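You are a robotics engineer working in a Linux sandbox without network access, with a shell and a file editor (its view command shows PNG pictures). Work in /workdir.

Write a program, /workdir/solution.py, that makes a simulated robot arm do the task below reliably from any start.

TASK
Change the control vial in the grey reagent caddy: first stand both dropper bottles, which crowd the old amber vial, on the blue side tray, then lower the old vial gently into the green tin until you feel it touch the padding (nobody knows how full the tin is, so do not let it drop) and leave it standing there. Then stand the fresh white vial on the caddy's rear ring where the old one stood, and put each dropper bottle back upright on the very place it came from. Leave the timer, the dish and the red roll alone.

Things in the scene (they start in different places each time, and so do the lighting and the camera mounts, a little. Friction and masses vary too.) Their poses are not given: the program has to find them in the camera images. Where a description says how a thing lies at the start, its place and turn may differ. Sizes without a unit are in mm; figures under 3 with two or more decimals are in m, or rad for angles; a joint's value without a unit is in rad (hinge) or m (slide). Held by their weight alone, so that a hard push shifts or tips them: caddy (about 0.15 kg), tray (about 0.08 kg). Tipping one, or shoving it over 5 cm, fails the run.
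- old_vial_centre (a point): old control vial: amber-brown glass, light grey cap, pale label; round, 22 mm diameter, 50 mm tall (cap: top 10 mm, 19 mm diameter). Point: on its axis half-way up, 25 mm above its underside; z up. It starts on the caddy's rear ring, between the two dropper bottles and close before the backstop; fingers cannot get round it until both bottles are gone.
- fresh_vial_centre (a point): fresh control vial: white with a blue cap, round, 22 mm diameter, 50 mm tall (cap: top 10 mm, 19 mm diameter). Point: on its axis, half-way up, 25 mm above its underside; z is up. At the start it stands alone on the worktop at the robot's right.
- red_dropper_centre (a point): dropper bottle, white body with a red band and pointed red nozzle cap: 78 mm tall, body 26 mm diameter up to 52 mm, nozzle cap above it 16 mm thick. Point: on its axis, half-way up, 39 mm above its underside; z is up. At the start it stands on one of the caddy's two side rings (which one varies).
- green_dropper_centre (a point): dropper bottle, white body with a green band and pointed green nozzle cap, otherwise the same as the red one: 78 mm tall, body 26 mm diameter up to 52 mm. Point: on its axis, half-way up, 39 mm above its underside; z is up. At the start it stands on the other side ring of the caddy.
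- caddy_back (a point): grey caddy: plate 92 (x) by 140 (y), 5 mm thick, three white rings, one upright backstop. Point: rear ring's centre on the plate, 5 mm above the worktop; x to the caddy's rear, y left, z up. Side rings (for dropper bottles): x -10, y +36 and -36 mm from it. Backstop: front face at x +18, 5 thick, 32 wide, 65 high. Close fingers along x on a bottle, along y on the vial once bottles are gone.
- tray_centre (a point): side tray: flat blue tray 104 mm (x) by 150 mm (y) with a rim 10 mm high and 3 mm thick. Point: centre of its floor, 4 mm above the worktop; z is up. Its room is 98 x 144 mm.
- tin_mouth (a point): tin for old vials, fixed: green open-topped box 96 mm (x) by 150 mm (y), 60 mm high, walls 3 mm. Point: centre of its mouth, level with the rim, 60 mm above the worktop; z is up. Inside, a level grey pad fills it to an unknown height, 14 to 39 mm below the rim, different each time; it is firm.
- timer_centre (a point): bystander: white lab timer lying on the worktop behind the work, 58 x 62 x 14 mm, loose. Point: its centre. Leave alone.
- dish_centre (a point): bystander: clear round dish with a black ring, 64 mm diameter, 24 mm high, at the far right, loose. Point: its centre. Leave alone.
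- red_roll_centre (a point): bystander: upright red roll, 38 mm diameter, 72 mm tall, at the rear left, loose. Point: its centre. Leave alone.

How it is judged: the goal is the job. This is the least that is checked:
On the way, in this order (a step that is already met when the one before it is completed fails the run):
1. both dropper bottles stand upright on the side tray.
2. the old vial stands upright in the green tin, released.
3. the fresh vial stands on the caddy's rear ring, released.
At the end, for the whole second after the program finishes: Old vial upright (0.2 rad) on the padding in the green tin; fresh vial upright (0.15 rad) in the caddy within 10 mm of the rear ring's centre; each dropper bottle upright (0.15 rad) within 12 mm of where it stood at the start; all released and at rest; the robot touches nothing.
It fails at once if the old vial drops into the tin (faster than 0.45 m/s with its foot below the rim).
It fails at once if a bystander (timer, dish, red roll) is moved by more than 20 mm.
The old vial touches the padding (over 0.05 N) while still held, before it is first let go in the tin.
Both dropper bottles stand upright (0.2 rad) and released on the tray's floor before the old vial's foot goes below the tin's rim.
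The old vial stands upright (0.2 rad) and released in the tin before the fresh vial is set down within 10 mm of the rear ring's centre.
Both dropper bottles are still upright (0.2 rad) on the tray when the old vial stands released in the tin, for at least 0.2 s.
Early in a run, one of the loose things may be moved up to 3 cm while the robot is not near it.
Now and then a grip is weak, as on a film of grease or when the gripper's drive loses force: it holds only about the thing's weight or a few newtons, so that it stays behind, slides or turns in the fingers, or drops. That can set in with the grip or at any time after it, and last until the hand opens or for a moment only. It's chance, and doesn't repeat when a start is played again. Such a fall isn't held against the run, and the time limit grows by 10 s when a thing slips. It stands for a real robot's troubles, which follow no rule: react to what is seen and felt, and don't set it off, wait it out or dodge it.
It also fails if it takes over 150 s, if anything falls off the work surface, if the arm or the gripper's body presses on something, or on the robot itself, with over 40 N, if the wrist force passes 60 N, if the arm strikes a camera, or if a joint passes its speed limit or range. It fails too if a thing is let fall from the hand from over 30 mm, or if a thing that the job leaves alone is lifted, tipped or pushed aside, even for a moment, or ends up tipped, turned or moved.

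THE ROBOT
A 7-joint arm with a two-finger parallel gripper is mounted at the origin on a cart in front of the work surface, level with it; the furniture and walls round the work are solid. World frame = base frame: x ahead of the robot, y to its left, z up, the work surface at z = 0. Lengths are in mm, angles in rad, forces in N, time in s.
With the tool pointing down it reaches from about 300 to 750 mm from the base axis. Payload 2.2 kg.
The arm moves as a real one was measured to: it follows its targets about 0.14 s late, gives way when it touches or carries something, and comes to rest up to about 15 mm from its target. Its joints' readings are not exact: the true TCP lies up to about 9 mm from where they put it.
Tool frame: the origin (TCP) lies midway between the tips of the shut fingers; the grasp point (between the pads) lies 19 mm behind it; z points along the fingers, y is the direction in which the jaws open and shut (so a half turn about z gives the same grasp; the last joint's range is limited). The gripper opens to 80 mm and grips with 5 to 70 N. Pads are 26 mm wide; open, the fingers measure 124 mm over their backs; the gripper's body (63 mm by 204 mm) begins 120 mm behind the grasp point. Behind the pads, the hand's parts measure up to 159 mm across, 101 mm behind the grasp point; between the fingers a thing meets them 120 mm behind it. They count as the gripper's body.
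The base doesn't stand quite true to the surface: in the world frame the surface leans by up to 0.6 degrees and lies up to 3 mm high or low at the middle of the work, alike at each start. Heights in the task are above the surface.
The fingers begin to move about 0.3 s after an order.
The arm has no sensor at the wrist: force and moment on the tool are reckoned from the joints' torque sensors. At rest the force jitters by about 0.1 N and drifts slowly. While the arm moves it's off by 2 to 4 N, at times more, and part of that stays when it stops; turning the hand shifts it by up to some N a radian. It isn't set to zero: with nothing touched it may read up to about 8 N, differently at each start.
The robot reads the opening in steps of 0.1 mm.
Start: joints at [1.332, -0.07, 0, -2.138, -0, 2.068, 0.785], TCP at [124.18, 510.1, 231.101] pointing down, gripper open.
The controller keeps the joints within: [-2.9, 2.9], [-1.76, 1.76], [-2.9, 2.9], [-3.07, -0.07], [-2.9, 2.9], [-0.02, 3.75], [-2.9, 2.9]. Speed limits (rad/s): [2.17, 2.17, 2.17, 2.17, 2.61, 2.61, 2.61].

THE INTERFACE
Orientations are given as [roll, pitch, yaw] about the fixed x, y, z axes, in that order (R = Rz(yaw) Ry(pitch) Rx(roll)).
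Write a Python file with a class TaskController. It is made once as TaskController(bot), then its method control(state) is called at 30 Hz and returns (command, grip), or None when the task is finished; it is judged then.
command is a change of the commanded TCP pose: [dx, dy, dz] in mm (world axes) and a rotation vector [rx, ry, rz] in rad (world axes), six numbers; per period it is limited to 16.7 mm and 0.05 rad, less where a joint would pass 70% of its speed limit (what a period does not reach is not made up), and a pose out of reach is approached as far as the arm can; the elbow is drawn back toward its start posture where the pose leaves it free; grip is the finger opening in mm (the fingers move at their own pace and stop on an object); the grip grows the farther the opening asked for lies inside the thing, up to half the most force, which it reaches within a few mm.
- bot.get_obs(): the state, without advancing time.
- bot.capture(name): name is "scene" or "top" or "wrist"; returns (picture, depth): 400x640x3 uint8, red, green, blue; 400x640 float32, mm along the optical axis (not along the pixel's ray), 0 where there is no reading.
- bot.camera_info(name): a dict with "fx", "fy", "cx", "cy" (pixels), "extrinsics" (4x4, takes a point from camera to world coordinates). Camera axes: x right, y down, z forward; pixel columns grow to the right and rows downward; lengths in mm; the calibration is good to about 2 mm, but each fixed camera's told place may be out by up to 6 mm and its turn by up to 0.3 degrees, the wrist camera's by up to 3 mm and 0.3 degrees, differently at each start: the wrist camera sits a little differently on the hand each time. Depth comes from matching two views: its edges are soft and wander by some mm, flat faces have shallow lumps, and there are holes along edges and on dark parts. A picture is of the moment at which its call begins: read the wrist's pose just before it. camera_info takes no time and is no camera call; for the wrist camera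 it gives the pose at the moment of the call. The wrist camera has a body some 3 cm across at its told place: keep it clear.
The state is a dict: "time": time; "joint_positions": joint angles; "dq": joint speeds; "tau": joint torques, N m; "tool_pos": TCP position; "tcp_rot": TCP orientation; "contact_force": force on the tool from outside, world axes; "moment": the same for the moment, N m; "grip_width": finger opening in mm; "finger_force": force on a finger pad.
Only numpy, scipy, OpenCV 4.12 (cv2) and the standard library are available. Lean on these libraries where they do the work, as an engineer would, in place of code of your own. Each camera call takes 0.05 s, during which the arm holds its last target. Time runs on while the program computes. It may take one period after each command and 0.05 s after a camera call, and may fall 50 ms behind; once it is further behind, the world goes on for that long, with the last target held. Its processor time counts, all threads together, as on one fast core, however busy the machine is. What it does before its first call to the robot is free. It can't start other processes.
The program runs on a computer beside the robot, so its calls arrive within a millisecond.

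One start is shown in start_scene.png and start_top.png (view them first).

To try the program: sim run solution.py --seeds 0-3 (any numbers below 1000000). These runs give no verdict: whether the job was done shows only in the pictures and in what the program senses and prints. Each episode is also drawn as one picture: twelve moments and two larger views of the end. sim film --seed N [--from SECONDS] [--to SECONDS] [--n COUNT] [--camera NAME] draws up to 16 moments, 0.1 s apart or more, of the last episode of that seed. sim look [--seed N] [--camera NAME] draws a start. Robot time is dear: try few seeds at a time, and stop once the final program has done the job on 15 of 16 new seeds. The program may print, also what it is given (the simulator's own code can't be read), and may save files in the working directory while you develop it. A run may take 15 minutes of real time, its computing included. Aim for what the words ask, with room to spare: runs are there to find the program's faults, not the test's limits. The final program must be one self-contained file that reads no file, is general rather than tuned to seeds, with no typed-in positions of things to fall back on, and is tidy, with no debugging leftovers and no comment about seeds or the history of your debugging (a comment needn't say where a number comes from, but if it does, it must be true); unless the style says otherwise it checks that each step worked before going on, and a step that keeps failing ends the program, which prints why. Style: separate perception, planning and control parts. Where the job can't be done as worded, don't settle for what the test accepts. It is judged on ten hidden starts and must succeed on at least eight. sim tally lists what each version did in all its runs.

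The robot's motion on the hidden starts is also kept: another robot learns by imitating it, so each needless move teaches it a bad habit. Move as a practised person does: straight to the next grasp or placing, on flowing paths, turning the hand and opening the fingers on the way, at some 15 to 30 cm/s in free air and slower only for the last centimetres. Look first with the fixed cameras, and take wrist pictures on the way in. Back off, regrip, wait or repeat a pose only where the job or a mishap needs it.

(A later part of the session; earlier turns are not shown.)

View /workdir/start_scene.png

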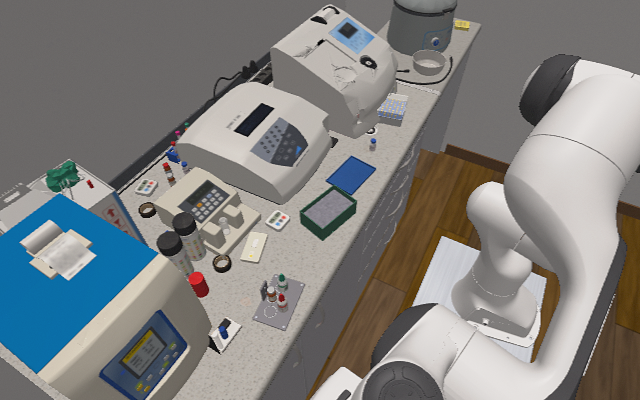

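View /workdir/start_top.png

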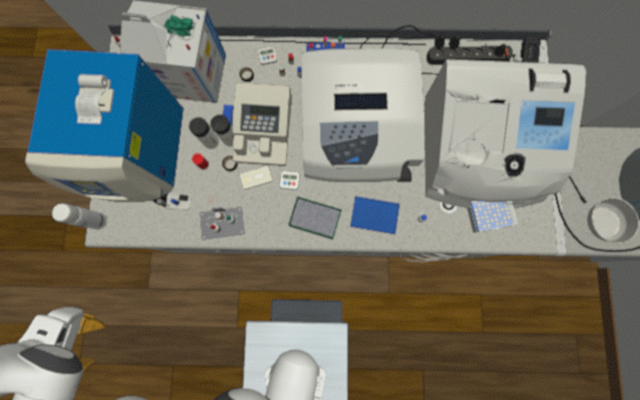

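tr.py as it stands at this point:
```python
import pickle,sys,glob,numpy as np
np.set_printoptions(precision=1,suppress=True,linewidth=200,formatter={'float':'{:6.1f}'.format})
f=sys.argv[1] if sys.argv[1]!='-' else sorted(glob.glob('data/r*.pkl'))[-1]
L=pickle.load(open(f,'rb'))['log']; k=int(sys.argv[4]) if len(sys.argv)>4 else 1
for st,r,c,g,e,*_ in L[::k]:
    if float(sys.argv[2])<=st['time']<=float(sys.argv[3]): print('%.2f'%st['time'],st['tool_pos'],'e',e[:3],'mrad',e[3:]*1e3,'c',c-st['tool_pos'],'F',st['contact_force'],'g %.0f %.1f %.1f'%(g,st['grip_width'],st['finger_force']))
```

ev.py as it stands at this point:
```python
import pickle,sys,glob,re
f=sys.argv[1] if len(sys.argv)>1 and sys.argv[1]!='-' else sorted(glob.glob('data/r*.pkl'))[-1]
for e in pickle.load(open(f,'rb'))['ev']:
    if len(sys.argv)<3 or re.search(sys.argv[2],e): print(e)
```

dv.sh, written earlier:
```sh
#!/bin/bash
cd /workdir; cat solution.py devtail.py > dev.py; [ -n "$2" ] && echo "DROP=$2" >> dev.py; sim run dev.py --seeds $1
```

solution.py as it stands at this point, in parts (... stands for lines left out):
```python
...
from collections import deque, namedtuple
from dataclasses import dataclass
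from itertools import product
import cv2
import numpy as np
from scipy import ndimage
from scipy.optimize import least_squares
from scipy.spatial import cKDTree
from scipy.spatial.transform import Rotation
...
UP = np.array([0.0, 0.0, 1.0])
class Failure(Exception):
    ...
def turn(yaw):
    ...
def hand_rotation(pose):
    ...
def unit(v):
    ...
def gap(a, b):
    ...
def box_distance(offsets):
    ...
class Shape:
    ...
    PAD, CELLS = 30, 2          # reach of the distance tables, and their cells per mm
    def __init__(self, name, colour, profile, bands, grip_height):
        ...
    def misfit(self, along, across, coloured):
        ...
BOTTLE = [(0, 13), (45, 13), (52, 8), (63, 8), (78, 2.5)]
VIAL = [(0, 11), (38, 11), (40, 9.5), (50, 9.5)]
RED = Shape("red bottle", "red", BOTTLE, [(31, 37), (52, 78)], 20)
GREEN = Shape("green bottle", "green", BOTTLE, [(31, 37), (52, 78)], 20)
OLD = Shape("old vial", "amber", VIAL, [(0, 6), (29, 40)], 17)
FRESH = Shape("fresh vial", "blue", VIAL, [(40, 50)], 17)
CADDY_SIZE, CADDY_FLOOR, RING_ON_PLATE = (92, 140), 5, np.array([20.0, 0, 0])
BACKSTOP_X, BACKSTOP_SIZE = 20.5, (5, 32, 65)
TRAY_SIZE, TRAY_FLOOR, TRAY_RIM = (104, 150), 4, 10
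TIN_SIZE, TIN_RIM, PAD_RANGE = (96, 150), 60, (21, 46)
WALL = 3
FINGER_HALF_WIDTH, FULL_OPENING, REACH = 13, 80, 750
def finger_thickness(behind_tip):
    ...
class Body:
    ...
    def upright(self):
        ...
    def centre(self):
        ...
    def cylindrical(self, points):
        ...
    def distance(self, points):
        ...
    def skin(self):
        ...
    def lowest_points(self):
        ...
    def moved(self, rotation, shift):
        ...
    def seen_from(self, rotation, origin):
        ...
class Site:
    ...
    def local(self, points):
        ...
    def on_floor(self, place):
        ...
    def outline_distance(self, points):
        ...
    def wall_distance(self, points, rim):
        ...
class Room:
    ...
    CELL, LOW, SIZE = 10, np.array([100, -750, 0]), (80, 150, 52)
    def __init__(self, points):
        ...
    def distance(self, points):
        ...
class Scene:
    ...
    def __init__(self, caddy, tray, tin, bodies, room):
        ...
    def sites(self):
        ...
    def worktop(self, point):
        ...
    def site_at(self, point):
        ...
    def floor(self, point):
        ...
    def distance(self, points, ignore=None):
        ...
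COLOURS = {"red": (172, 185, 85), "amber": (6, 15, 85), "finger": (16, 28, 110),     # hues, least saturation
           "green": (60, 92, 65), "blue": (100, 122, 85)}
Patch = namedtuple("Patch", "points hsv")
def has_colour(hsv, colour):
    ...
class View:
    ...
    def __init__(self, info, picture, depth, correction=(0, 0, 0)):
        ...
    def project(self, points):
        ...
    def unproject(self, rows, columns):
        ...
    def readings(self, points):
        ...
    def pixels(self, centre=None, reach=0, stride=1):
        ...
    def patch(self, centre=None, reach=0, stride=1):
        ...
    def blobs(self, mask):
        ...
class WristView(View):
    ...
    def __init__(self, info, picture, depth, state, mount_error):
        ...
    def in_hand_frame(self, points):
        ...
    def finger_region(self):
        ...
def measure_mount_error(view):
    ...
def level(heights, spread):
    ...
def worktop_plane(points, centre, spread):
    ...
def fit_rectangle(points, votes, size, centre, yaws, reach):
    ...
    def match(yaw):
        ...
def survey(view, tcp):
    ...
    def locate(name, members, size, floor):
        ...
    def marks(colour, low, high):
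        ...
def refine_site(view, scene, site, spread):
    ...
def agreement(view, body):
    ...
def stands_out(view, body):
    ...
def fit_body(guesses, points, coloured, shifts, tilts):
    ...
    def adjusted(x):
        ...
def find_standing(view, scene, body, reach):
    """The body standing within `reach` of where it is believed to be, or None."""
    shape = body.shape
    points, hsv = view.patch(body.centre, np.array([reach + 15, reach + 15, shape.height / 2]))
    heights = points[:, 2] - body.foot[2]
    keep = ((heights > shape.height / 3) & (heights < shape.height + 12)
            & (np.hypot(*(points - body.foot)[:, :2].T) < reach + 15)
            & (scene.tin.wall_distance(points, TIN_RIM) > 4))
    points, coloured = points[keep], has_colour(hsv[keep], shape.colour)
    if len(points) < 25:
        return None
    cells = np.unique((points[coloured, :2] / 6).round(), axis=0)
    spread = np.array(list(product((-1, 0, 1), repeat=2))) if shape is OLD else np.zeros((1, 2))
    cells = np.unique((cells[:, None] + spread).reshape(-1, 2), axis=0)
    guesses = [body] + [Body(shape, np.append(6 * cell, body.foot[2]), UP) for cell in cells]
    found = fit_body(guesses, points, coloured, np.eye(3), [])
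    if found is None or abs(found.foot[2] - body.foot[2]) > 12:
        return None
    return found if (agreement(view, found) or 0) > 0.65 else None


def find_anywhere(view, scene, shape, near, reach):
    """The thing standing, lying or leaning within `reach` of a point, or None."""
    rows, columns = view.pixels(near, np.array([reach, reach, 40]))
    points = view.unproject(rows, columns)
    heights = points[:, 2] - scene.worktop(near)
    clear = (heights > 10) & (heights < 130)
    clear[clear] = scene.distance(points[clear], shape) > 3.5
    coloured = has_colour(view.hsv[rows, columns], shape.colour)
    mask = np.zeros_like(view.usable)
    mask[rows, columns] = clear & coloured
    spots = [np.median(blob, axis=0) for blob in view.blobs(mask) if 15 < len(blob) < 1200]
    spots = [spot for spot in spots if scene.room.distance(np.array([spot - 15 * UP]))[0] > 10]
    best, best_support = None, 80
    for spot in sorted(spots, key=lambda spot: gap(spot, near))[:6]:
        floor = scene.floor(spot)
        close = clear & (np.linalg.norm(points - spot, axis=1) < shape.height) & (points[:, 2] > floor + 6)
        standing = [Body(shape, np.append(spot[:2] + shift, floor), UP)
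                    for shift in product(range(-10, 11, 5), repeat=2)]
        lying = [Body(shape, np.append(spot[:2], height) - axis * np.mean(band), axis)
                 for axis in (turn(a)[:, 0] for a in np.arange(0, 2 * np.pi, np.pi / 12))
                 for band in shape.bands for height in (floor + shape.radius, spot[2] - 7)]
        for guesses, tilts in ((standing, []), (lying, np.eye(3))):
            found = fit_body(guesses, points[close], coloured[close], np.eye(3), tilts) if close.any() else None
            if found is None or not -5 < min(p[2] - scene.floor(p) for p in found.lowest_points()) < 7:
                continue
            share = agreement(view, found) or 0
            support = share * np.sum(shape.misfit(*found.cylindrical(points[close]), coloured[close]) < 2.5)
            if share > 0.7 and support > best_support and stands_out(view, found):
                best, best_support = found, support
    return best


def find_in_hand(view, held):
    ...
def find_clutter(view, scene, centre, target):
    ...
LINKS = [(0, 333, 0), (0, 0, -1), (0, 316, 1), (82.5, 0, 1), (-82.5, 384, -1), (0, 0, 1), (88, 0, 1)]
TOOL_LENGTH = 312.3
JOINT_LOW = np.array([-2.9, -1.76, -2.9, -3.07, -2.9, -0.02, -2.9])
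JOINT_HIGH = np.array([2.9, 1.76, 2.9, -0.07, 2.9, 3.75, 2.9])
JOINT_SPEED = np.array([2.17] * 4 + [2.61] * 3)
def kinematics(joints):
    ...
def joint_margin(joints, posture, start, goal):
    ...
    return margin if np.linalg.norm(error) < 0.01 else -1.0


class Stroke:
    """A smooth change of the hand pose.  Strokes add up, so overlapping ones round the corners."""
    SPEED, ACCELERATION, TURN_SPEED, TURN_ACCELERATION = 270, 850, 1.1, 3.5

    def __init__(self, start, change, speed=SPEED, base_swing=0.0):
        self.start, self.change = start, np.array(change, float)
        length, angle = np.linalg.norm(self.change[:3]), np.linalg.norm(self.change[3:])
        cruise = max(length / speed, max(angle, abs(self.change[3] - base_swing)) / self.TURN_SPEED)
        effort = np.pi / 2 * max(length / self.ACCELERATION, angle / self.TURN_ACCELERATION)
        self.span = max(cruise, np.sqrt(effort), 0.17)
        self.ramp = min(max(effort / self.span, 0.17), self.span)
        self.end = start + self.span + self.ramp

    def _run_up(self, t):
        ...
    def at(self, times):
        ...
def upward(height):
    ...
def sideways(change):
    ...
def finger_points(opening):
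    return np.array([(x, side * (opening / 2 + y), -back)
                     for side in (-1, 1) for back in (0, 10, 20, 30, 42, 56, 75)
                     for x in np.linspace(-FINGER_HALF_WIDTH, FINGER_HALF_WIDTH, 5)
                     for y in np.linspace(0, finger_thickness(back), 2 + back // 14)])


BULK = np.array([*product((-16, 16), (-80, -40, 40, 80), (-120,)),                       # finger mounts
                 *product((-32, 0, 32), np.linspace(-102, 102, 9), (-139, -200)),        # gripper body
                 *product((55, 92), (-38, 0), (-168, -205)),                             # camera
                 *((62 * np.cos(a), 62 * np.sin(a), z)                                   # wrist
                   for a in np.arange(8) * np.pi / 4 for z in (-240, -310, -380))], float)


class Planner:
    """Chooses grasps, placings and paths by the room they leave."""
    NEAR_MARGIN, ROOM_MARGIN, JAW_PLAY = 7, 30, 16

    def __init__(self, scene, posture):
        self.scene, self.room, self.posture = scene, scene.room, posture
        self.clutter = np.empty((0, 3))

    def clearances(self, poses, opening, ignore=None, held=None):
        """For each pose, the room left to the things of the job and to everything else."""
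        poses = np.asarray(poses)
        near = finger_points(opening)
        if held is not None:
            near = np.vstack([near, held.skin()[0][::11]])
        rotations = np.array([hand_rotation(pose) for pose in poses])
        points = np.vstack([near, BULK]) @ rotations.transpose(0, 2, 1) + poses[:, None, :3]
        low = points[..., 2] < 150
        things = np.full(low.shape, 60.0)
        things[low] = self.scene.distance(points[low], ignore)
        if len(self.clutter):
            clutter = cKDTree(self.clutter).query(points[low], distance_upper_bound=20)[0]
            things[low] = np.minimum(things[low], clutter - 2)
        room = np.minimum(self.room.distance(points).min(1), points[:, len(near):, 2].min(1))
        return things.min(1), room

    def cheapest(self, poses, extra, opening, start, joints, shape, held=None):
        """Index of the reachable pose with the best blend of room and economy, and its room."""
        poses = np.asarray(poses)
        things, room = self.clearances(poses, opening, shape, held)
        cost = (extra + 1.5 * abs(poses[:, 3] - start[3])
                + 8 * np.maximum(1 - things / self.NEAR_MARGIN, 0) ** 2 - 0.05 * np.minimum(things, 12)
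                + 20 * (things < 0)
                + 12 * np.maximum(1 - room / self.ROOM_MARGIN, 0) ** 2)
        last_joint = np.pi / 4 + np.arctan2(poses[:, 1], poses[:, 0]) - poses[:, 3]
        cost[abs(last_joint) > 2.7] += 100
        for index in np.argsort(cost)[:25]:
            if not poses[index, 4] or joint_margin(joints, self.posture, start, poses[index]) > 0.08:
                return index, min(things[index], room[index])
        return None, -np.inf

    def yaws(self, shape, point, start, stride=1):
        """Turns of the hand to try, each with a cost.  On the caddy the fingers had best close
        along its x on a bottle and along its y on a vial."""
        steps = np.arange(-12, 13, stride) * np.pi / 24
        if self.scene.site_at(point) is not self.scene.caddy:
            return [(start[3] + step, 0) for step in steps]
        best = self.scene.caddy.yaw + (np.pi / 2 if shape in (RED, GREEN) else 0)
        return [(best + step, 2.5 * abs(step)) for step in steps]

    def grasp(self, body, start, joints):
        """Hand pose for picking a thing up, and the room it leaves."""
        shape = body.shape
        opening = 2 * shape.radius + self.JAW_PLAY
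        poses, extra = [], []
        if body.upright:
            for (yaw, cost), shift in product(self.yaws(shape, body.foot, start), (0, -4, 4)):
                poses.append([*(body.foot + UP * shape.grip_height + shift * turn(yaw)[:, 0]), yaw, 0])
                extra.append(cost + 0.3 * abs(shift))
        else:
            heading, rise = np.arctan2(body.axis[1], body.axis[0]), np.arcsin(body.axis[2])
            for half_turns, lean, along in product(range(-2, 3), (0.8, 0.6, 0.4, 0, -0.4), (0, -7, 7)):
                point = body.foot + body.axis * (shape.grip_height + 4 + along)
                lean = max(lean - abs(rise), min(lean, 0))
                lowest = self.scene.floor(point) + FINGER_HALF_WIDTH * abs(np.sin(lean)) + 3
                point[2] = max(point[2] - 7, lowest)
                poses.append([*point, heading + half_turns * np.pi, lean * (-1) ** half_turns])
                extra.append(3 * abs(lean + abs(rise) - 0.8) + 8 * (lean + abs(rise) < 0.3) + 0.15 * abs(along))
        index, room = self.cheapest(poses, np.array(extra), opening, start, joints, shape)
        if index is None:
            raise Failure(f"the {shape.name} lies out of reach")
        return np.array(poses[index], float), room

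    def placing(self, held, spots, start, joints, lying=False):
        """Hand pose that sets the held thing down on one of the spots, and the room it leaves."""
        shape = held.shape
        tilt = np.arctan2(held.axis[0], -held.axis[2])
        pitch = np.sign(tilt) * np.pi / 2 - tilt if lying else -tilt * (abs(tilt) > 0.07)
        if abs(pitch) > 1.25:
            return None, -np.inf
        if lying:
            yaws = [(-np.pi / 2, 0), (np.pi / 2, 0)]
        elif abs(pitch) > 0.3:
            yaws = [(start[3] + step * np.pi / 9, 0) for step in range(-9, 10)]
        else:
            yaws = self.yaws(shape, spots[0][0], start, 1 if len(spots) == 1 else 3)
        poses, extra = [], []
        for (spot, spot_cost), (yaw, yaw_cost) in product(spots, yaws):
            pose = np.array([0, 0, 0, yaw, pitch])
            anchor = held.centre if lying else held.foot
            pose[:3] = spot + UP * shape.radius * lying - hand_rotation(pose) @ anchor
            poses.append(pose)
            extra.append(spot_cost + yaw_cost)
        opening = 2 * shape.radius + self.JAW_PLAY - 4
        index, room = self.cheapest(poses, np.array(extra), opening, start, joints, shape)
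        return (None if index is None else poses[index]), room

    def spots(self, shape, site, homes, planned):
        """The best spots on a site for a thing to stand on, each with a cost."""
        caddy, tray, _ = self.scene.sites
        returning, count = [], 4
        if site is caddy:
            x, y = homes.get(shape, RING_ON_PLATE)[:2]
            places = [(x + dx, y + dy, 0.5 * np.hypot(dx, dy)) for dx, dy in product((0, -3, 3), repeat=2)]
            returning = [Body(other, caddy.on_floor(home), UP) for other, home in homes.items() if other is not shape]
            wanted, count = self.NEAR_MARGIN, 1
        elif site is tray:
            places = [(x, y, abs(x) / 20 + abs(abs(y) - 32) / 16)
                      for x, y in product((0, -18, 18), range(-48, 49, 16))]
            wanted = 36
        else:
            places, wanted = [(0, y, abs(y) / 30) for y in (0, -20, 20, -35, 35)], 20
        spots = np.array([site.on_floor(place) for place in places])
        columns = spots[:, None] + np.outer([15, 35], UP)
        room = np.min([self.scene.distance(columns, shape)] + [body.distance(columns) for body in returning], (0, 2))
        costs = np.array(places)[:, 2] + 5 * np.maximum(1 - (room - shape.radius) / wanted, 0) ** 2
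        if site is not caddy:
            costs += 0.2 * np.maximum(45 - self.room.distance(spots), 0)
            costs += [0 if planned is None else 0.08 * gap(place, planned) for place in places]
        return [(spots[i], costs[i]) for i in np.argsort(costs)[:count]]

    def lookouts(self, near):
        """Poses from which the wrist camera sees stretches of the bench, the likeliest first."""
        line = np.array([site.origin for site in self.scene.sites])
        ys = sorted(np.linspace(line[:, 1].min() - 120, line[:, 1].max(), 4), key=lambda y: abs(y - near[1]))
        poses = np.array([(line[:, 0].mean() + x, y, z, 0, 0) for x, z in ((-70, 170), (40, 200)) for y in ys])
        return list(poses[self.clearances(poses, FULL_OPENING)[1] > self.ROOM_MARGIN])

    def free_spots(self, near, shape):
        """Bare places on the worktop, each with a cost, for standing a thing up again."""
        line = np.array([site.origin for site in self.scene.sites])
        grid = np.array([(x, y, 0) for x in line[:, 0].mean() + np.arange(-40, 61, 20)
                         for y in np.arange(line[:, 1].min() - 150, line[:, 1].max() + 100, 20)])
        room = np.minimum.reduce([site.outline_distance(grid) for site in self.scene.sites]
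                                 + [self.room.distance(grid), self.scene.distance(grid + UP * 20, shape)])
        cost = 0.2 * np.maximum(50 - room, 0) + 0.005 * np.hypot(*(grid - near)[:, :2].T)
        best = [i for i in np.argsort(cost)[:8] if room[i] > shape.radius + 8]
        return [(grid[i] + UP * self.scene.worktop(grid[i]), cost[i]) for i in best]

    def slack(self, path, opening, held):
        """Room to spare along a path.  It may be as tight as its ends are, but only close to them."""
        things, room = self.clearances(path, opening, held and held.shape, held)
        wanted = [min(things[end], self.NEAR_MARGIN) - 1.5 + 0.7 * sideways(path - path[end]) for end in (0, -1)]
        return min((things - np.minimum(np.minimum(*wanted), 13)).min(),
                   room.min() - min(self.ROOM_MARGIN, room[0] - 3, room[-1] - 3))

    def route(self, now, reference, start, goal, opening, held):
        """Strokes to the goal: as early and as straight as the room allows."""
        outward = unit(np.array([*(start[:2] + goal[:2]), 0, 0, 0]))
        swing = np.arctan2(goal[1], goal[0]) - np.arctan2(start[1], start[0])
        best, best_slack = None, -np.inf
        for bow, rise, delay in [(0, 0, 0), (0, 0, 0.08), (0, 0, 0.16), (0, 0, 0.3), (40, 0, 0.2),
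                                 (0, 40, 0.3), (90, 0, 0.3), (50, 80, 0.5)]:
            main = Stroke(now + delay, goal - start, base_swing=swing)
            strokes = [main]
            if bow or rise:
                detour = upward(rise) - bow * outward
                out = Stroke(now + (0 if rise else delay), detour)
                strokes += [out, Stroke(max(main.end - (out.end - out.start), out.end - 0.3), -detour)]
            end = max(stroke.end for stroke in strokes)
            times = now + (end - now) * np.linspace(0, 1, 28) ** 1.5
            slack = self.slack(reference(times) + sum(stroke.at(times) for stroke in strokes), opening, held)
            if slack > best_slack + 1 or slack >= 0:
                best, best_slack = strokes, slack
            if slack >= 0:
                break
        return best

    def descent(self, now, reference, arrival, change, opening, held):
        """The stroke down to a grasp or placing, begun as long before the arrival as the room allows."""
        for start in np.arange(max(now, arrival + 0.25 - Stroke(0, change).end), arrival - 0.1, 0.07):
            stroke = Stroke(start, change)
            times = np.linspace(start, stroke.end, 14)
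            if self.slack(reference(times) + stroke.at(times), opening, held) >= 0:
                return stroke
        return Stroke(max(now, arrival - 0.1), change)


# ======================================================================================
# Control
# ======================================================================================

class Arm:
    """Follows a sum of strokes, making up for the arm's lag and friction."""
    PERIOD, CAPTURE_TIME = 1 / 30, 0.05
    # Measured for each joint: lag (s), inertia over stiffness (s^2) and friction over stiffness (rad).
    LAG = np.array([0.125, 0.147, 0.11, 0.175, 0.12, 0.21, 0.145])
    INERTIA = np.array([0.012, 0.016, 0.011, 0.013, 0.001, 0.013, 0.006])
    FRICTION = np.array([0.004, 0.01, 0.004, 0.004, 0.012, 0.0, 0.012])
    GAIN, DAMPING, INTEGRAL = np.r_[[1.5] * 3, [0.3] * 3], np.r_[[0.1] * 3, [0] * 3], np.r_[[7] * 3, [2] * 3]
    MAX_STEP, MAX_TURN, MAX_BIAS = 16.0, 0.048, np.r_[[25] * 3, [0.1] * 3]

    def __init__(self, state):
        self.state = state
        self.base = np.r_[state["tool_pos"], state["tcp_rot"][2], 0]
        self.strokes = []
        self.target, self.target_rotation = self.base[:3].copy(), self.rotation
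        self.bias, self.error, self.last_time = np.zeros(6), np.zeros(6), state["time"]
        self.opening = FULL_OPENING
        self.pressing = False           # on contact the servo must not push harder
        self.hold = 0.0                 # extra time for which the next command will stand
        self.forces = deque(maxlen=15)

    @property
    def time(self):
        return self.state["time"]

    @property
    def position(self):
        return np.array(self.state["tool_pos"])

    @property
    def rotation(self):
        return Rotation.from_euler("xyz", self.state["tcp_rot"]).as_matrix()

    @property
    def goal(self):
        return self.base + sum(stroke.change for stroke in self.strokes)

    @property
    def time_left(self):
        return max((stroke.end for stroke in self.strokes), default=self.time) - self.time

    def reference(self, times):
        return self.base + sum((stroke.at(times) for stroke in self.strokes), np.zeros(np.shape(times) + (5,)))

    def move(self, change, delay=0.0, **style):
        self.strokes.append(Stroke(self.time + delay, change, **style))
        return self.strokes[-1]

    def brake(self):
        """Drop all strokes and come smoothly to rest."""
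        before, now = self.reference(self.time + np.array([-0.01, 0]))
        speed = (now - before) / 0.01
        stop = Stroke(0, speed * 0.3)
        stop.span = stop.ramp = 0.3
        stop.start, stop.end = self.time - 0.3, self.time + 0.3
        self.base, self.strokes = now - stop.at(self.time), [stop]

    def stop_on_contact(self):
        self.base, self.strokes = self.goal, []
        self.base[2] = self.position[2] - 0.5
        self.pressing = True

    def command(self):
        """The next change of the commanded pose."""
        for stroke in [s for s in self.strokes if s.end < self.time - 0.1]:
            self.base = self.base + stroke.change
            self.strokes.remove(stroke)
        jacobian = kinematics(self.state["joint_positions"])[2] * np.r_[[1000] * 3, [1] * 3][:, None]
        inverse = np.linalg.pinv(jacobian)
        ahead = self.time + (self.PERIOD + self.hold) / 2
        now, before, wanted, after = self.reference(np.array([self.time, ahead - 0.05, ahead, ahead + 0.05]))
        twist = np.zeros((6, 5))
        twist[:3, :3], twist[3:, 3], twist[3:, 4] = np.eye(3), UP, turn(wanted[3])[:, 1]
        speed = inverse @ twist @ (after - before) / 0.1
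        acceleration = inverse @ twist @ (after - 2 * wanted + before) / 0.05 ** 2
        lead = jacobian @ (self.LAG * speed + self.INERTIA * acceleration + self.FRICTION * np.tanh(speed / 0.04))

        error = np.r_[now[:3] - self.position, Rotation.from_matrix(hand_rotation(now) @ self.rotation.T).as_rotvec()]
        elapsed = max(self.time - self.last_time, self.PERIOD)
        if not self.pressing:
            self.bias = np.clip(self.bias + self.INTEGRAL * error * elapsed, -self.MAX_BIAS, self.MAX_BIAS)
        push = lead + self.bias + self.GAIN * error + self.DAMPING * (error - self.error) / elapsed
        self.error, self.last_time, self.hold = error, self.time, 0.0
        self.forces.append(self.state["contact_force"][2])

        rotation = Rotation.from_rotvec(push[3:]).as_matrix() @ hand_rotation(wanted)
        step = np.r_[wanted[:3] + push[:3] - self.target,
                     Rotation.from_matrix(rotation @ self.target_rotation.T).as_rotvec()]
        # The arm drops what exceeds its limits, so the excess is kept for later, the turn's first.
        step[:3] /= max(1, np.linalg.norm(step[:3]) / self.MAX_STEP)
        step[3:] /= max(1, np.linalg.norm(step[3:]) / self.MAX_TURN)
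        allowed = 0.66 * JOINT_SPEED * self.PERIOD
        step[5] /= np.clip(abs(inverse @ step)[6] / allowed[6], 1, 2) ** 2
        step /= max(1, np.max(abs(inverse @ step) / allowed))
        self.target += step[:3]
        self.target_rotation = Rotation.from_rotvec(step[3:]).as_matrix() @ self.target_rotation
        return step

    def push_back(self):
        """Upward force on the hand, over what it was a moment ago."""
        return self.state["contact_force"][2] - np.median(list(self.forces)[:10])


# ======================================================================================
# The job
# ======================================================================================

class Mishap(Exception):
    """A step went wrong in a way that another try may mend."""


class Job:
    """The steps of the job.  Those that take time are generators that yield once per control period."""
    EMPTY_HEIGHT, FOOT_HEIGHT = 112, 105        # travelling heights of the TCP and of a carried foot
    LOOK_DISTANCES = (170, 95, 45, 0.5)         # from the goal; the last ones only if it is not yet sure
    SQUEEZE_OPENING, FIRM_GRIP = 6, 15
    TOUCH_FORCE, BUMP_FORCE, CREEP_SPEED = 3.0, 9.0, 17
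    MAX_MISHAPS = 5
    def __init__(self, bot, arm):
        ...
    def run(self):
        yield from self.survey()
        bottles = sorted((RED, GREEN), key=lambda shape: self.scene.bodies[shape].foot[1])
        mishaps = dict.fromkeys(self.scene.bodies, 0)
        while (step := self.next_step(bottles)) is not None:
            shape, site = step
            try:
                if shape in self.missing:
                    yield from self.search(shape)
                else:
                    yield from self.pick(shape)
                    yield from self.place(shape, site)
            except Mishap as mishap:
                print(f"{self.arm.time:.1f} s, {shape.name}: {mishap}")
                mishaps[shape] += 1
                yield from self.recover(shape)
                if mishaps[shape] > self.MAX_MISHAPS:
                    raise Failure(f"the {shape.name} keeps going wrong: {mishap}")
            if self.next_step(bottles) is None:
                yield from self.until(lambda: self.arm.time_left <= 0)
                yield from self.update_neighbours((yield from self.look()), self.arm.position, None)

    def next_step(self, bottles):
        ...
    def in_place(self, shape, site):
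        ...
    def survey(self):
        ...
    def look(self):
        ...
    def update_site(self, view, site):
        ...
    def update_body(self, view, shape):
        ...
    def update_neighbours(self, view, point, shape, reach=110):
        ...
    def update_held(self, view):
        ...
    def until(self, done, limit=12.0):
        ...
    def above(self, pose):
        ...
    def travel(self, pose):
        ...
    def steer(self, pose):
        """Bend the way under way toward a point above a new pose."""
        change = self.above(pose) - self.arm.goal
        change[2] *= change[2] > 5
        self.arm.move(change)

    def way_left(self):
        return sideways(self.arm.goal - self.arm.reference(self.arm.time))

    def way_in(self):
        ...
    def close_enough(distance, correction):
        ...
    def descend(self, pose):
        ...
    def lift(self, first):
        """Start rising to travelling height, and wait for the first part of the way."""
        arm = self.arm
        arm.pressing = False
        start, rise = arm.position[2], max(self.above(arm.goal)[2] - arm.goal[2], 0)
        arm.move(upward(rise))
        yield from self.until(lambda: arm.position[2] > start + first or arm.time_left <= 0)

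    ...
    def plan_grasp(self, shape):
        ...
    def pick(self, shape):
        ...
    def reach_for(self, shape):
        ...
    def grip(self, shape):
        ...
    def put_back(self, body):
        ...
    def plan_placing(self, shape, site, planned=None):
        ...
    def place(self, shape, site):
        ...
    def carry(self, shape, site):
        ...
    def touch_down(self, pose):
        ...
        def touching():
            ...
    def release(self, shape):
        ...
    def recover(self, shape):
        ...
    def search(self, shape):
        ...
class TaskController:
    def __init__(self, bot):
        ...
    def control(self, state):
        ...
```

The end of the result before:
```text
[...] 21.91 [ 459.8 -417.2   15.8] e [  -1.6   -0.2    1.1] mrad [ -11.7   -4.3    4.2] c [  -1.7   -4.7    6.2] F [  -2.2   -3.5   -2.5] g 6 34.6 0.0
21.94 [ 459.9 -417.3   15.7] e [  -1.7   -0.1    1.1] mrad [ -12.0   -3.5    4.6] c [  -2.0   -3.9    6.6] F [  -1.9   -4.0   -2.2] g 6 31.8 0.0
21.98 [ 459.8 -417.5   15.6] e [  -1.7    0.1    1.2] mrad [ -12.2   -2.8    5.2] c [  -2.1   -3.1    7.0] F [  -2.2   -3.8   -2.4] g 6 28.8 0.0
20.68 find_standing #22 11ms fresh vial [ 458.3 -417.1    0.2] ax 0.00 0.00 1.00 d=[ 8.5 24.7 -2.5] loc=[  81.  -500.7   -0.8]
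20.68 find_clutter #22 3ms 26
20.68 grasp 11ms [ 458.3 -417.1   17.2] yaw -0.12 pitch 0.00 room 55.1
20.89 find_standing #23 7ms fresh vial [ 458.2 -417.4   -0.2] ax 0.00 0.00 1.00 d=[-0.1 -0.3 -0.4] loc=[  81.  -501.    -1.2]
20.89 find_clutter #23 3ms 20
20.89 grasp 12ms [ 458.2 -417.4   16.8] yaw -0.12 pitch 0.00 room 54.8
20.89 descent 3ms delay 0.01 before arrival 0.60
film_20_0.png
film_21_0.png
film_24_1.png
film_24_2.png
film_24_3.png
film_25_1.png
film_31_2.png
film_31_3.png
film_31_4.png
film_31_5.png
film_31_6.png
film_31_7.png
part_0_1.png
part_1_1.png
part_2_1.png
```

```bash
cd /workdir; python3 tr.py data/r30217338.pkl 27.2 30.4 4| cut -c1-30,120-; python3 tr.py data/r30217338.pkl 30.4 32.3 | cut -c1-58,120-; echo; python3 tr.py data/r30096750.pkl 16.4 19 3| cut -c1-58,120-; echo;  python3 tr.py data/r30110405.pkl 17.2 21 5| cut -c1-58,120-; echo; python3 tr.py data/r30614219.pkl 22 26.5 5| cut -c1-58,120-; python3 ev.py data/r30614219.pkl 'in_hand.*fresh'; sim film --seed 2 --from 22 --to 27 --n 12 --camera wrist
```

```text
27.27 [ 464.4 -443.2   14.7] e-2.7   -1.8] g 6 22.3 0.0
27.40 [ 464.9 -443.3   15.2] e-1.8   -3.1] g 6 19.0 35.0
27.53 [ 466.0 -444.2   23.9] e-2.2   -3.2] g 6 20.6 4.1
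27.72 [ 464.8 -442.5   64.1] e-1.2   -1.2] g 6 20.7 3.2
27.85 [ 464.2 -439.1   96.5] e-2.9   -0.0] g 6 20.7 3.2
27.98 [ 464.3 -420.6  113.5] e-3.6   -1.4] g 6 20.7 3.2
28.12 [ 465.5 -387.8  120.5] e-2.6   -1.1] g 6 20.7 3.2
28.30 [ 465.7 -337.9  122.2] e-0.5   -2.2] g 6 20.7 3.2
28.43 [ 466.0 -303.3  122.0] e-3.8   -1.0] g 6 20.7 3.2
28.57 [ 466.2 -264.5  121.8] e-2.2   -0.7] g 6 20.7 3.2
28.70 [ 466.5 -229.6  122.6] e-2.5   -2.2] g 6 20.7 3.2
28.88 [ 467.1 -179.2  121.7] e-1.6   -2.0] g 6 20.7 3.2
29.02 [ 467.9 -145.2  122.4] e-2.7   -1.0] g 6 20.7 3.2
29.15 [ 468.6 -108.8  122.1] e-2.4   -0.5] g 6 20.7 3.2
29.28 [ 469.0  -73.2  122.3] e-1.7    0.1] g 6 20.7 3.2
29.47 [ 470.4  -25.0  122.4] e-0.2    0.3] g 6 20.7 3.2
29.60 [ 470.8   11.9  122.1] e-1.9   -0.1] g 6 20.7 3.2
29.73 [ 469.7   47.3  122.3] e-3.4   -2.2] g 6 20.7 3.2
29.87 [ 469.5   82.6  124.9] e-2.6   -0.1] g 6 20.7 3.2
30.00 [ 470.5  120.2  125.5] e-3.3   -0.3] g 6 20.7 3.2
30.18 [ 474.8  169.5  122.9] e-2.6   -1.7] g 6 20.7 3.2
30.37 [ 475.3  219.3  122.6] e-1.8   -0.9] g 6 20.7 3.2
30.40 [ 475.5  229.0  123.0] e [   0.9   -0.7   -1.2] mrad-1.2   -1.3] g 6 20.7 3.2
30.43 [ 475.8  238.1  123.1] e [   0.7   -0.9   -2.3] mrad-1.3   -0.2] g 6 20.7 3.2
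30.47 [ 476.4  246.4  122.2] e [   0.4   -0.6   -3.2] mrad-0.2    1.1] g 6 20.7 3.2
30.50 [ 476.5  253.7  120.0] e [   0.5    0.2   -3.5] mrad-0.8    1.8] g 6 20.7 3.2
30.53 [ 476.4  260.5  116.3] e [   0.8    0.9   -3.3] mrad-1.5    1.4] g 6 20.7 3.2
30.57 [ 476.1  266.8  111.3] e [   1.3    1.3   -2.8] mrad-1.9   -0.3] g 6 20.7 3.2
30.60 [ 475.9  272.7  105.2] e [   1.6    1.2   -2.0] mrad-0.3    1.1] g 6 20.7 3.2
30.63 [ 475.9  278.0   98.2] e [   1.7    0.7   -1.2] mrad-0.7   -0.2] g 6 20.7 3.2
30.67 [ 476.0  282.5   90.7] e [   1.7    0.2   -0.5] mrad 0.6    0.1] g 6 20.7 3.2
30.70 [ 476.3  285.9   82.8] e [   1.5   -0.2    0.2] mrad-0.2   -0.3] g 6 20.7 3.2
30.73 [ 476.7  288.2   74.7] e [   1.1   -0.4    0.9] mrad 0.4   -1.6] g 6 20.7 3.2
30.77 [ 477.2  289.5   66.6] e [   0.6   -0.2    1.4] mrad-0.4   -0.4] g 6 20.7 3.2
30.80 [ 477.8  289.9   58.8] e [   0.1    0.2    2.0] mrad-2.6   -0.1] g 6 20.7 3.2
30.83 [ 478.2  289.8   51.5] e [  -0.3    0.6    2.4] mrad-1.7    0.1] g 6 20.7 3.2
30.87 [ 478.5  289.6   45.1] e [  -0.6    0.9    2.7] mrad-3.3   -1.9] g 6 20.7 3.2
30.90 [ 478.6  289.6   39.6] e [  -0.8    0.9    2.8] mrad-3.1   -3.3] g 6 20.7 3.2
30.93 [ 478.7  289.9   35.1] e [  -0.8    0.6    2.6] mrad-2.9   -1.7] g 6 19.0 15.4
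30.97 [ 478.7  290.6   31.7] e [  -0.9   -0.0    2.1] mrad-3.2   -1.1] g 6 17.0 35.0
31.00 [ 478.7  291.4   29.1] e [  -0.9   -0.9    1.6] mrad-2.5   -1.2] g 6 17.0 35.0
31.03 [ 478.7  292.3   27.3] e [  -0.9   -1.8    1.1] mrad-3.2   -1.9] g 6 17.0 35.0
31.07 [ 478.9  292.9   26.5] e [  -1.1   -2.4    0.2] mrad-2.7    5.6] g 6 17.0 35.0
31.10 [ 479.6  293.4   26.8] e [  -1.8   -2.9   -1.1] mrad-1.4    0.5] g 6 17.0 35.0
31.13 [ 480.3  293.7   26.8] e [  -2.4   -3.1   -0.5] mrad-2.0    2.8] g 34 17.0 35.0
31.17 [ 480.9  293.7   26.7] e [  -3.0   -3.1   -0.4] mrad-2.3    4.6] g 34 17.0 35.0
31.20 [ 481.4  293.7   26.6] e [  -3.6   -3.1   -0.3] mrad-1.6    5.4] g 34 17.0 35.0
31.23 [ 481.8  293.7   26.6] e [  -3.9   -3.2   -0.3] mrad-2.5    5.5] g 34 17.0 35.0
31.27 [ 481.9  293.8   26.6] e [  -4.0   -3.2   -0.3] mrad-3.0    5.9] g 34 17.0 35.0
31.30 [ 481.9  293.8   26.6] e [  -4.1   -3.3   -0.3] mrad-3.6    5.5] g 34 17.0 35.0
31.33 [ 482.0  293.8   26.6] e [  -4.1   -3.3   -0.3] mrad-3.3    5.1] g 34 17.0 35.0
31.37 [ 482.1  293.8   26.6] e [  -4.2   -3.2   -0.3] mrad-3.1    5.4] g 34 17.0 35.0
31.40 [ 482.2  293.8   26.6] e [  -4.4   -3.2   -0.3] mrad-3.3    5.5] g 34 17.0 35.0
31.43 [ 482.4  293.7   26.6] e [  -4.5   -3.2   -0.3] mrad-3.0    6.1] g 34 17.0 35.0
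31.47 [ 482.5  293.7   26.6] e [  -4.7   -3.2   -0.3] mrad-3.2    5.7] g 34 18.4 16.0
31.50 [ 482.6  293.6   26.5] e [  -4.7   -3.1   -0.2] mrad-3.7    3.4] g 34 20.6 3.0
31.53 [ 482.5  293.3   26.3] e [  -4.7   -2.8   -0.0] mrad-3.2   -0.2] g 34 23.2 0.0
31.57 [ 482.3  292.8   25.9] e [  -4.4   -2.3    0.4] mrad-2.4    0.3] g 34 26.3 0.0
31.60 [ 482.0  292.3   25.4] e [  -4.2   -1.7    0.9] mrad-1.9    0.4] g 34 29.5 0.0
31.63 [ 481.9  291.9   25.1] e [  -4.1   -1.3    1.5] mrad-2.0    0.3] g 34 31.7 0.0
31.67 [ 481.9  291.8   25.1] e [  -4.1   -1.3    2.3] mrad-1.3   -0.2] g 34 32.9 0.0
31.70 [ 481.8  292.2   25.4] e [  -4.0   -1.7    3.4] mrad-1.3   -1.0] g 34 33.4 0.0
31.73 [ 481.8  292.9   26.4] e [  -3.9   -2.4    4.6] mrad-2.2   -1.7] g 34 33.7 0.0
31.77 [ 481.6  293.5   28.4] e [  -3.7   -2.9    5.7] mrad-1.7   -4.2] g 34 33.8 0.0
31.80 [ 481.2  293.6   31.8] e [  -3.4   -3.0    6.4] mrad-0.6   -3.3] g 34 33.9 0.0
31.83 [ 480.9  293.2   36.7] e [  -3.0   -2.7    6.4] mrad-1.5   -2.5] g 34 33.9 0.0
31.87 [ 480.6  292.5   43.0] e [  -2.8   -1.9    5.9] mrad-1.5   -3.0] g 34 33.9 0.0
31.90 [ 480.6  291.6   50.7] e [  -2.8   -1.1    4.7] mrad-1.5   -3.6] g 34 34.0 0.0
31.93 [ 480.8  291.0   59.3] e [  -2.9   -0.4    3.0] mrad-0.8    0.3] g 34 34.0 0.0
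32.02 [ 480.8  290.6   81.6] e [  -2.9   -0.2   -1.2] mrad-2.3    0.2] g 34 34.0 0.0
32.05 [ 480.4  290.8   89.7] e [  -2.6   -0.8   -2.5] mrad-0.6    1.7] g 34 34.0 0.0
32.08 [ 480.0  291.1   96.7] e [  -2.2   -1.9   -3.2] mrad-2.0   -0.5] g 34 34.0 0.0
32.12 [ 479.5  290.6  102.3] e [  -1.9   -3.0   -3.2] mrad-0.5    0.5] g 34 34.0 0.0
32.15 [ 478.9  288.9  106.3] e [  -1.5   -3.5   -2.5] mrad 0.6    1.9] g 34 34.0 0.0
32.18 [ 478.4  285.6  108.9] e [  -1.3   -3.3   -1.4] mrad 0.3    0.8] g 34 34.0 0.0
32.22 [ 478.0  280.7  110.4] e [  -1.2   -2.4    0.0] mrad-0.9    1.5] g 34 34.0 0.0
32.25 [ 477.7  274.5  111.1] e [  -1.3   -1.2    1.2] mrad-0.7    0.1] g 34 34.0 0.0
32.28 [ 477.3  267.7  111.5] e [  -1.5   -0.3    2.1] mrad-0.3   -0.8] g 34 34.0 0.0

16.47 [ 502.3  -30.2  122.5] e [   2.1    1.2   -0.8] mrad-2.8   -1.4] g 6 18.9 35.0
16.57 [ 502.0  -54.1  123.2] e [   4.9   -1.0   -1.7] mrad-2.1   -0.9] g 6 18.9 35.0
16.72 [ 505.0  -92.4  124.4] e [   4.2   -2.3   -3.3] mrad-2.7    0.9] g 6 20.7 3.5
16.82 [ 505.8 -121.4  122.5] e [   3.5   -0.1   -1.6] mrad-1.3   -0.9] g 6 20.7 3.4
16.92 [ 507.7 -144.3  120.6] e [   1.7    0.2   -0.2] mrad-1.8   -0.0] g 6 20.7 3.4
17.02 [ 508.8 -157.1  116.8] e [   0.7   -1.6   -1.1] mrad-2.5    2.0] g 6 20.7 3.4
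17.12 [ 509.4 -163.6  105.2] e [   0.2   -1.6   -2.0] mrad-2.3    2.7] g 6 20.7 3.4
17.22 [ 510.3 -166.9   87.5] e [  -0.8    0.5   -0.7] mrad-1.6    1.5] g 6 20.7 3.4
17.32 [ 509.7 -167.0   71.2] e [  -0.1    0.6    2.0] mrad-1.8   -0.8] g 6 20.6 3.4
17.42 [ 509.0 -166.3   63.9] e [   0.6   -0.1    2.7] mrad-0.8    4.7] g 6 17.1 35.0
17.52 [ 511.2 -167.2   65.0] e [  -1.6    0.8   -0.5] mrad-1.9   -0.6] g 6 17.1 35.0
17.62 [ 511.9 -167.8   63.9] e [  -2.4    1.4   -1.1] mrad-1.7    0.8] g 6 17.1 35.0
17.72 [ 512.5 -167.7   63.6] e [  -2.9    1.3   -0.6] mrad-1.4    5.7] g 34 17.1 35.0
17.82 [ 512.5 -167.8   63.6] e [  -2.9    1.4   -0.6] mrad-1.7    6.3] g 34 17.1 35.0
17.92 [ 512.5 -167.8   63.6] e [  -2.9    1.4   -0.6] mrad-1.4    6.4] g 34 17.1 35.0
18.02 [ 512.6 -167.7   63.6] e [  -3.0    1.3   -0.5] mrad-1.5    3.7] g 34 20.7 2.8
18.12 [ 512.0 -166.7   62.9] e [  -2.5    0.3    0.2] mrad-2.3    1.4] g 34 29.6 0.0
18.22 [ 512.1 -166.4   63.1] e [  -2.5    0.0    3.0] mrad-3.6    0.7] g 34 33.4 0.0
18.32 [ 511.3 -166.2   70.1] e [  -1.8   -0.2    6.7] mrad-2.8   -1.9] g 34 33.9 0.0
18.42 [ 511.8 -165.9   89.6] e [  -2.2   -0.5    3.3] mrad-3.0   -2.0] g 34 34.0 0.0
18.57 [ 513.1 -167.4  115.5] e [  -3.9   -0.3   -4.1] mrad-0.8    2.6] g 34 34.0 0.0
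18.67 [ 507.5 -173.5  115.5] e [  -0.1   -0.9   -1.0] mrad 1.2   -0.6] g 34 34.0 0.0
18.77 [ 501.1 -186.9  113.8] e [   2.3   -1.8    0.7] mrad 0.9   -1.4] g 34 34.0 0.0
18.87 [ 495.7 -208.5  116.5] e [   1.8   -1.9   -2.0] mrad-0.9    1.0] g 34 34.0 0.0
18.97 [ 487.7 -236.1  117.3] e [   2.8    0.1   -2.7] mrad-1.7    1.2] g 34 34.0 0.0

17.36 [ 501.7   86.3   20.6] e [  -1.8   -0.3    2.6] mrad-1.4   -3.3] g 6 19.0 35.0
17.52 [ 502.0   85.2   34.5] e [  -2.1    0.8    4.1] mrad-0.4   -3.7] g 6 18.2 25.7
17.74 [ 500.3   85.9   86.3] e [  -0.5    1.5   -1.9] mrad-1.6   -1.4] g 6 18.2 25.5
17.91 [ 497.4  101.6  113.6] e [   1.8    1.7   -0.7] mrad-4.0   -1.2] g 6 18.2 25.5
18.07 [ 495.5  139.4  123.0] e [   2.6    0.8   -2.5] mrad-1.7   -1.4] g 6 18.2 25.5
18.24 [ 493.1  184.4  123.2] e [   3.5    0.8   -2.9] mrad-0.9   -1.0] g 6 18.2 25.5
18.51 [ 490.0  248.6  119.0] e [   1.3   -0.7    0.8] mrad-1.2   -2.4] g 6 18.2 25.5
18.68 [ 489.4  267.1  112.4] e [   0.5    0.8   -3.6] mrad-2.6    1.3] g 6 18.2 25.5
18.84 [ 490.2  272.6   80.3] e [  -0.3   -1.4    0.6] mrad-1.1   -2.3] g 6 18.2 25.5
19.01 [ 489.7  271.0   57.8] e [   0.1    0.2    2.6] mrad-1.7   -4.0] g 6 18.2 25.5
19.18 [ 491.3  273.1   56.8] e [  -1.4   -1.9   -1.1] mrad 0.2   -3.1] g 6 18.2 25.5
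19.34 [ 491.0  271.9   53.3] e [  -1.2   -0.8   -0.4] mrad-1.9   -2.1] g 6 18.2 25.5
19.51 [ 491.1  271.8   52.0] e [  -1.2   -0.6   -2.0] mrad-1.5    0.1] g 6 18.3 25.5
19.68 [ 491.6  271.9   50.7] e [  -1.8   -0.8   -0.6] mrad-1.7    2.8] g 34 17.7 35.0
19.84 [ 491.6  272.0   50.6] e [  -1.8   -0.8   -0.5] mrad-2.0    5.4] g 34 17.7 35.0
20.01 [ 491.6  271.7   50.4] e [  -1.7   -0.6   -0.3] mrad-1.6   -2.2] g 34 23.9 0.0
20.18 [ 490.9  270.7   49.6] e [  -1.1    0.5    3.3] mrad-2.1   -4.0] g 34 33.5 0.0
20.34 [ 491.3  270.5   67.4] e [  -1.5    0.6    6.6] mrad-1.6   -5.3] g 34 33.9 0.0
20.56 [ 492.4  271.2  112.0] e [  -2.7   -2.9   -3.4] mrad 1.8   -0.1] g 34 34.0 0.0
20.73 [ 488.6  247.5  111.4] e [   0.1    0.5    3.2] mrad-1.4   -2.3] g 34 34.0 0.0
20.89 [ 490.2  208.9  114.0] e [  -3.6   -0.8    0.6] mrad-0.1   -1.0] g 34 34.0 0.0

22.01 [ 459.8 -417.8   15.6] e [  -1.6    0.4    1.2] mrad-4.2   -2.6] g 6 25.6 0.0
22.18 [ 459.9 -418.9   16.2] e [  -1.8    1.5    1.6] mrad-1.0   -3.1] g 6 18.9 35.0
22.34 [ 462.0 -420.8   32.5] e [  -3.9    3.4    0.3] mrad-2.5   -3.9] g 6 18.8 16.1
22.56 [ 458.6 -414.3   82.6] e [  -0.2   -0.2   -3.1] mrad-3.3   -2.2] g 6 18.9 16.0
22.73 [ 459.4 -397.0  110.6] e [   0.9    2.6    0.5] mrad-4.5   -1.5] g 6 18.9 16.0
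22.89 [ 464.0 -353.4  119.3] e [   0.1   -1.1    2.5] mrad-1.6   -1.0] g 6 18.9 16.0
23.11 [ 469.2 -297.2  120.6] e [   0.3    0.9    1.4] mrad-3.4   -3.1] g 6 18.9 16.0
23.27 [ 473.8 -250.7  122.5] e [  -0.1   -0.8   -0.5] mrad-1.7   -2.2] g 6 18.9 16.0
23.44 [ 477.1 -206.3  122.2] e [   0.8   -0.4   -0.2] mrad-3.5   -2.7] g 6 18.9 16.0
23.66 [ 483.6 -147.8  122.8] e [  -0.3   -0.7   -0.9] mrad-2.4   -2.8] g 6 18.9 16.0
23.82 [ 486.9 -103.8  122.3] e [   0.6    0.1   -0.4] mrad-2.5    0.1] g 6 18.9 16.0
24.04 [ 492.9  -44.6  122.5] e [   0.1   -0.8   -0.6] mrad-0.9   -2.0] g 6 18.9 16.0
24.21 [ 494.7   -1.4  122.2] e [   2.5    0.8   -0.4] mrad-2.3   -1.8] g 6 18.9 16.0
24.43 [ 499.4   54.9  123.3] e [   3.1    0.5   -2.5] mrad-0.4   -0.2] g 6 18.9 16.0
24.59 [ 505.7   82.9  107.2] e [  -0.8   -1.4   -2.0] mrad 0.1   -0.4] g 6 18.9 16.0
24.76 [ 507.1   88.9   69.1] e [  -1.6   -1.4    1.9] mrad 0.6   -2.5] g 6 18.9 16.0
24.93 [ 506.1   85.7   37.1] e [  -0.6    1.9    2.1] mrad-2.0   -3.5] g 6 18.9 16.0
25.09 [ 503.2   88.2   25.3] e [   2.3   -0.7    0.3] mrad 0.3   -3.4] g 6 18.9 16.0
25.26 [ 503.9   86.5   23.4] e [   1.6    1.1   -1.0] mrad-1.0   -3.8] g 6 18.9 16.0
25.43 [ 504.5   87.1   20.3] e [   0.9    0.4   -0.8] mrad-0.6   -0.2] g 6 19.0 16.0
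25.59 [ 505.7   87.1   19.3] e [  -0.2    0.5    0.1] mrad-2.1   -0.7] g 34 19.0 16.0
25.76 [ 505.9   86.9   19.3] e [  -0.5    0.7    0.1] mrad-2.1   -1.2] g 34 19.0 16.0
25.93 [ 506.1   86.8   19.4] e [  -0.7    0.8    0.4] mrad-2.3   -0.8] g 34 31.1 0.0
26.09 [ 509.6   87.9   27.6] e [  -4.2   -0.3    3.5] mrad-1.1   -4.5] g 34 33.9 0.0
26.31 [ 506.9   86.9   76.6] e [  -1.4    0.2   -2.7] mrad-2.2   -3.6] g 34 34.0 0.0
26.48 [ 507.6   77.6  105.7] e [  -1.4   -2.3   -1.9] mrad-0.0   -1.2] g 34 34.0 0.0
22.41 find_in_hand #24 15ms fresh vial [-1.2  0.  16.6] ax -0.02 0.00 -1.00 | fresh vial [-1.5  0.  15.7] ax -0.00 0.00 -1.00
22.96 find_in_hand #25 12ms fresh vial [-1.   0.  16.6] ax -0.03 0.00 -1.00 | fresh vial [-1.5  0.  15.7] ax -0.00 0.00 -1.00
23.51 find_in_hand #26 15ms fresh vial [-0.7  0.  16.6] ax -0.04 0.00 -1.00 | fresh vial [-1.5  0.  15.7] ax -0.00 0.00 -1.00
23.96 find_in_hand #27 15ms fresh vial [-1.   0.  16.5] ax -0.03 0.00 -1.00 | fresh vial [-1.5  0.  15.7] ax -0.00 0.00 -1.00
24.24 find_in_hand #28 11ms fresh vial [-0.8  0.  16.5] ax -0.03 0.00 -1.00 | fresh vial [-1.5  0.  15.7] ax -0.00 0.00 -1.00
picture: /workdir/pics/part_3_2.png
```

```bash
cd /workdir; python3 - <<'E'
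exec(open('ed.py').read())
rep("speed=SPEED, base_swing=0.0):","speed=SPEED, base_swing=0.0, duration=0.34):")
rep("self.span = max(cruise, np.sqrt(effort), 0.17)","self.span = max(cruise, np.sqrt(effort), duration / 2)")
rep("max(effort / self.span, 0.17)","max(effort / self.span, duration / 2)")
rep('''        change = self.above(pose) - self.arm.goal
        change[2] *= change[2] > 5
        self.arm.move(change)
''','''        change = self.above(pose) - self.arm.goal
        change[2] *= change[2] > 5
        if sideways(change) > 60:
            self.travel(self.arm.goal + change)
        else:
            self.arm.move(change, duration=np.clip(self.arm.time_left, 0.34, 0.9))
''')
rep("Bend the way under way toward","Bend the current move toward")
rep("guesses = [body] + [Body(shape, np.append(6 * cell, body.foot[2]), UP) for cell in cells]","guesses = [Body(shape, np.append(place, body.foot[2]), UP) for place in [body.foot[:2], *(6 * cells)]]")
rep("            if found is None or not -5 <","            if found is None or found.upright != (guesses is standing):\n                continue\n            if not -5 <")
rep('''            for (yaw, cost), shift in product(self.yaws(shape, body.foot, start), (0, -4, 4)):
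''','''            best = -3 if shape in (OLD, FRESH) else 0       # keeps the fingers off the backstop
            for (yaw, cost), shift in product(self.yaws(shape, body.foot, start), (0, -3, 3)):
''')
rep("extra.append(cost + 0.3 * abs(shift))","extra.append(cost + 0.3 * abs(shift - best))")
rep("        self.pressing = False           # on contact the servo must not push harder\n","        self.free_force = None          # while in contact: the force read just before it\n")
rep("        self.pressing = True\n","        self.free_force = self.state[\"contact_force\"][2] - self.push_back()\n")
rep('''        if not self.pressing:
            self.bias = np.clip(self.bias + self.INTEGRAL * error * elapsed, -self.MAX_BIAS, self.MAX_BIAS)
''','''        if self.free_force is None:
            self.bias = np.clip(self.bias + self.INTEGRAL * error * elapsed, -self.MAX_BIAS, self.MAX_BIAS)
        else:
            self.bias[2] += 0.2 * np.clip(self.state["contact_force"][2] - self.free_force - 2.5, 0, 4)
''')
rep("    def stop_on_contact(self):\n","    def stop_on_contact(self):\n        \"\"\"Stay at this height, resting lightly on what was met.\"\"\"\n")
rep("arm.pressing = False","arm.free_force = None")
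rep('''        mishaps = dict.fromkeys(self.scene.bodies, 0)
''','''        tries = dict.fromkeys(self.scene.bodies, 0)
''')
rep('''                else:
                    yield from self.pick(shape)
''','''                else:
                    tries[shape] += 1
                    if tries[shape] > self.MAX_TRIES:
                        raise Failure(f"the {shape.name} is still not in place after {self.MAX_TRIES} tries")
                    yield from self.pick(shape)
''')
rep("                mishaps[shape] += 1\n","")
rep('''                if mishaps[shape] > self.MAX_MISHAPS:
                    raise Failure(f"the {shape.name} keeps going wrong: {mishap}")
''','')
rep("MAX_MISHAPS = 5","MAX_TRIES = 7")
save()
E
./dv.sh 3-5 "{1:(0.7,0.3,34)}" | grep -v drawn
```

```text
seed 3: ran (23.02 s, 0.19 s of it while the program computed)
  peaks (forces smoothed over 0.04 s; joint_speed as a share of its limit): {'wrist_N': 2.32, 'joint_speed': 0.43}
  printed:
    5.0 s, red bottle: it slipped from the fingers
    stopped at 21.7 s: the red bottle is nowhere to be seen
    /workdir/data/r30818110.pkl
seed 4: ran (36.56 s, 0.19 s of it while the program computed)
  peaks (forces smoothed over 0.04 s; joint_speed as a share of its limit): {'wrist_N': 7.1, 'joint_speed': 0.47}
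  printed:
    5.5 s, red bottle: it slipped from the fingers
    done after 35.2 s: everything stands in its place
    /workdir/data/r30841559.pkl
seed 5: ran (19.0 s, 0.18 s of it while the program computed)
  peaks (forces smoothed over 0.04 s; joint_speed as a share of its limit): {'wrist_N': 2.95, 'joint_speed': 0.48}
  printed:
    5.7 s, red bottle: it slipped from the fingers
    stopped at 17.6 s: the red bottle is nowhere to be seen
    /workdir/data/r30814371.pkl
3 run
```

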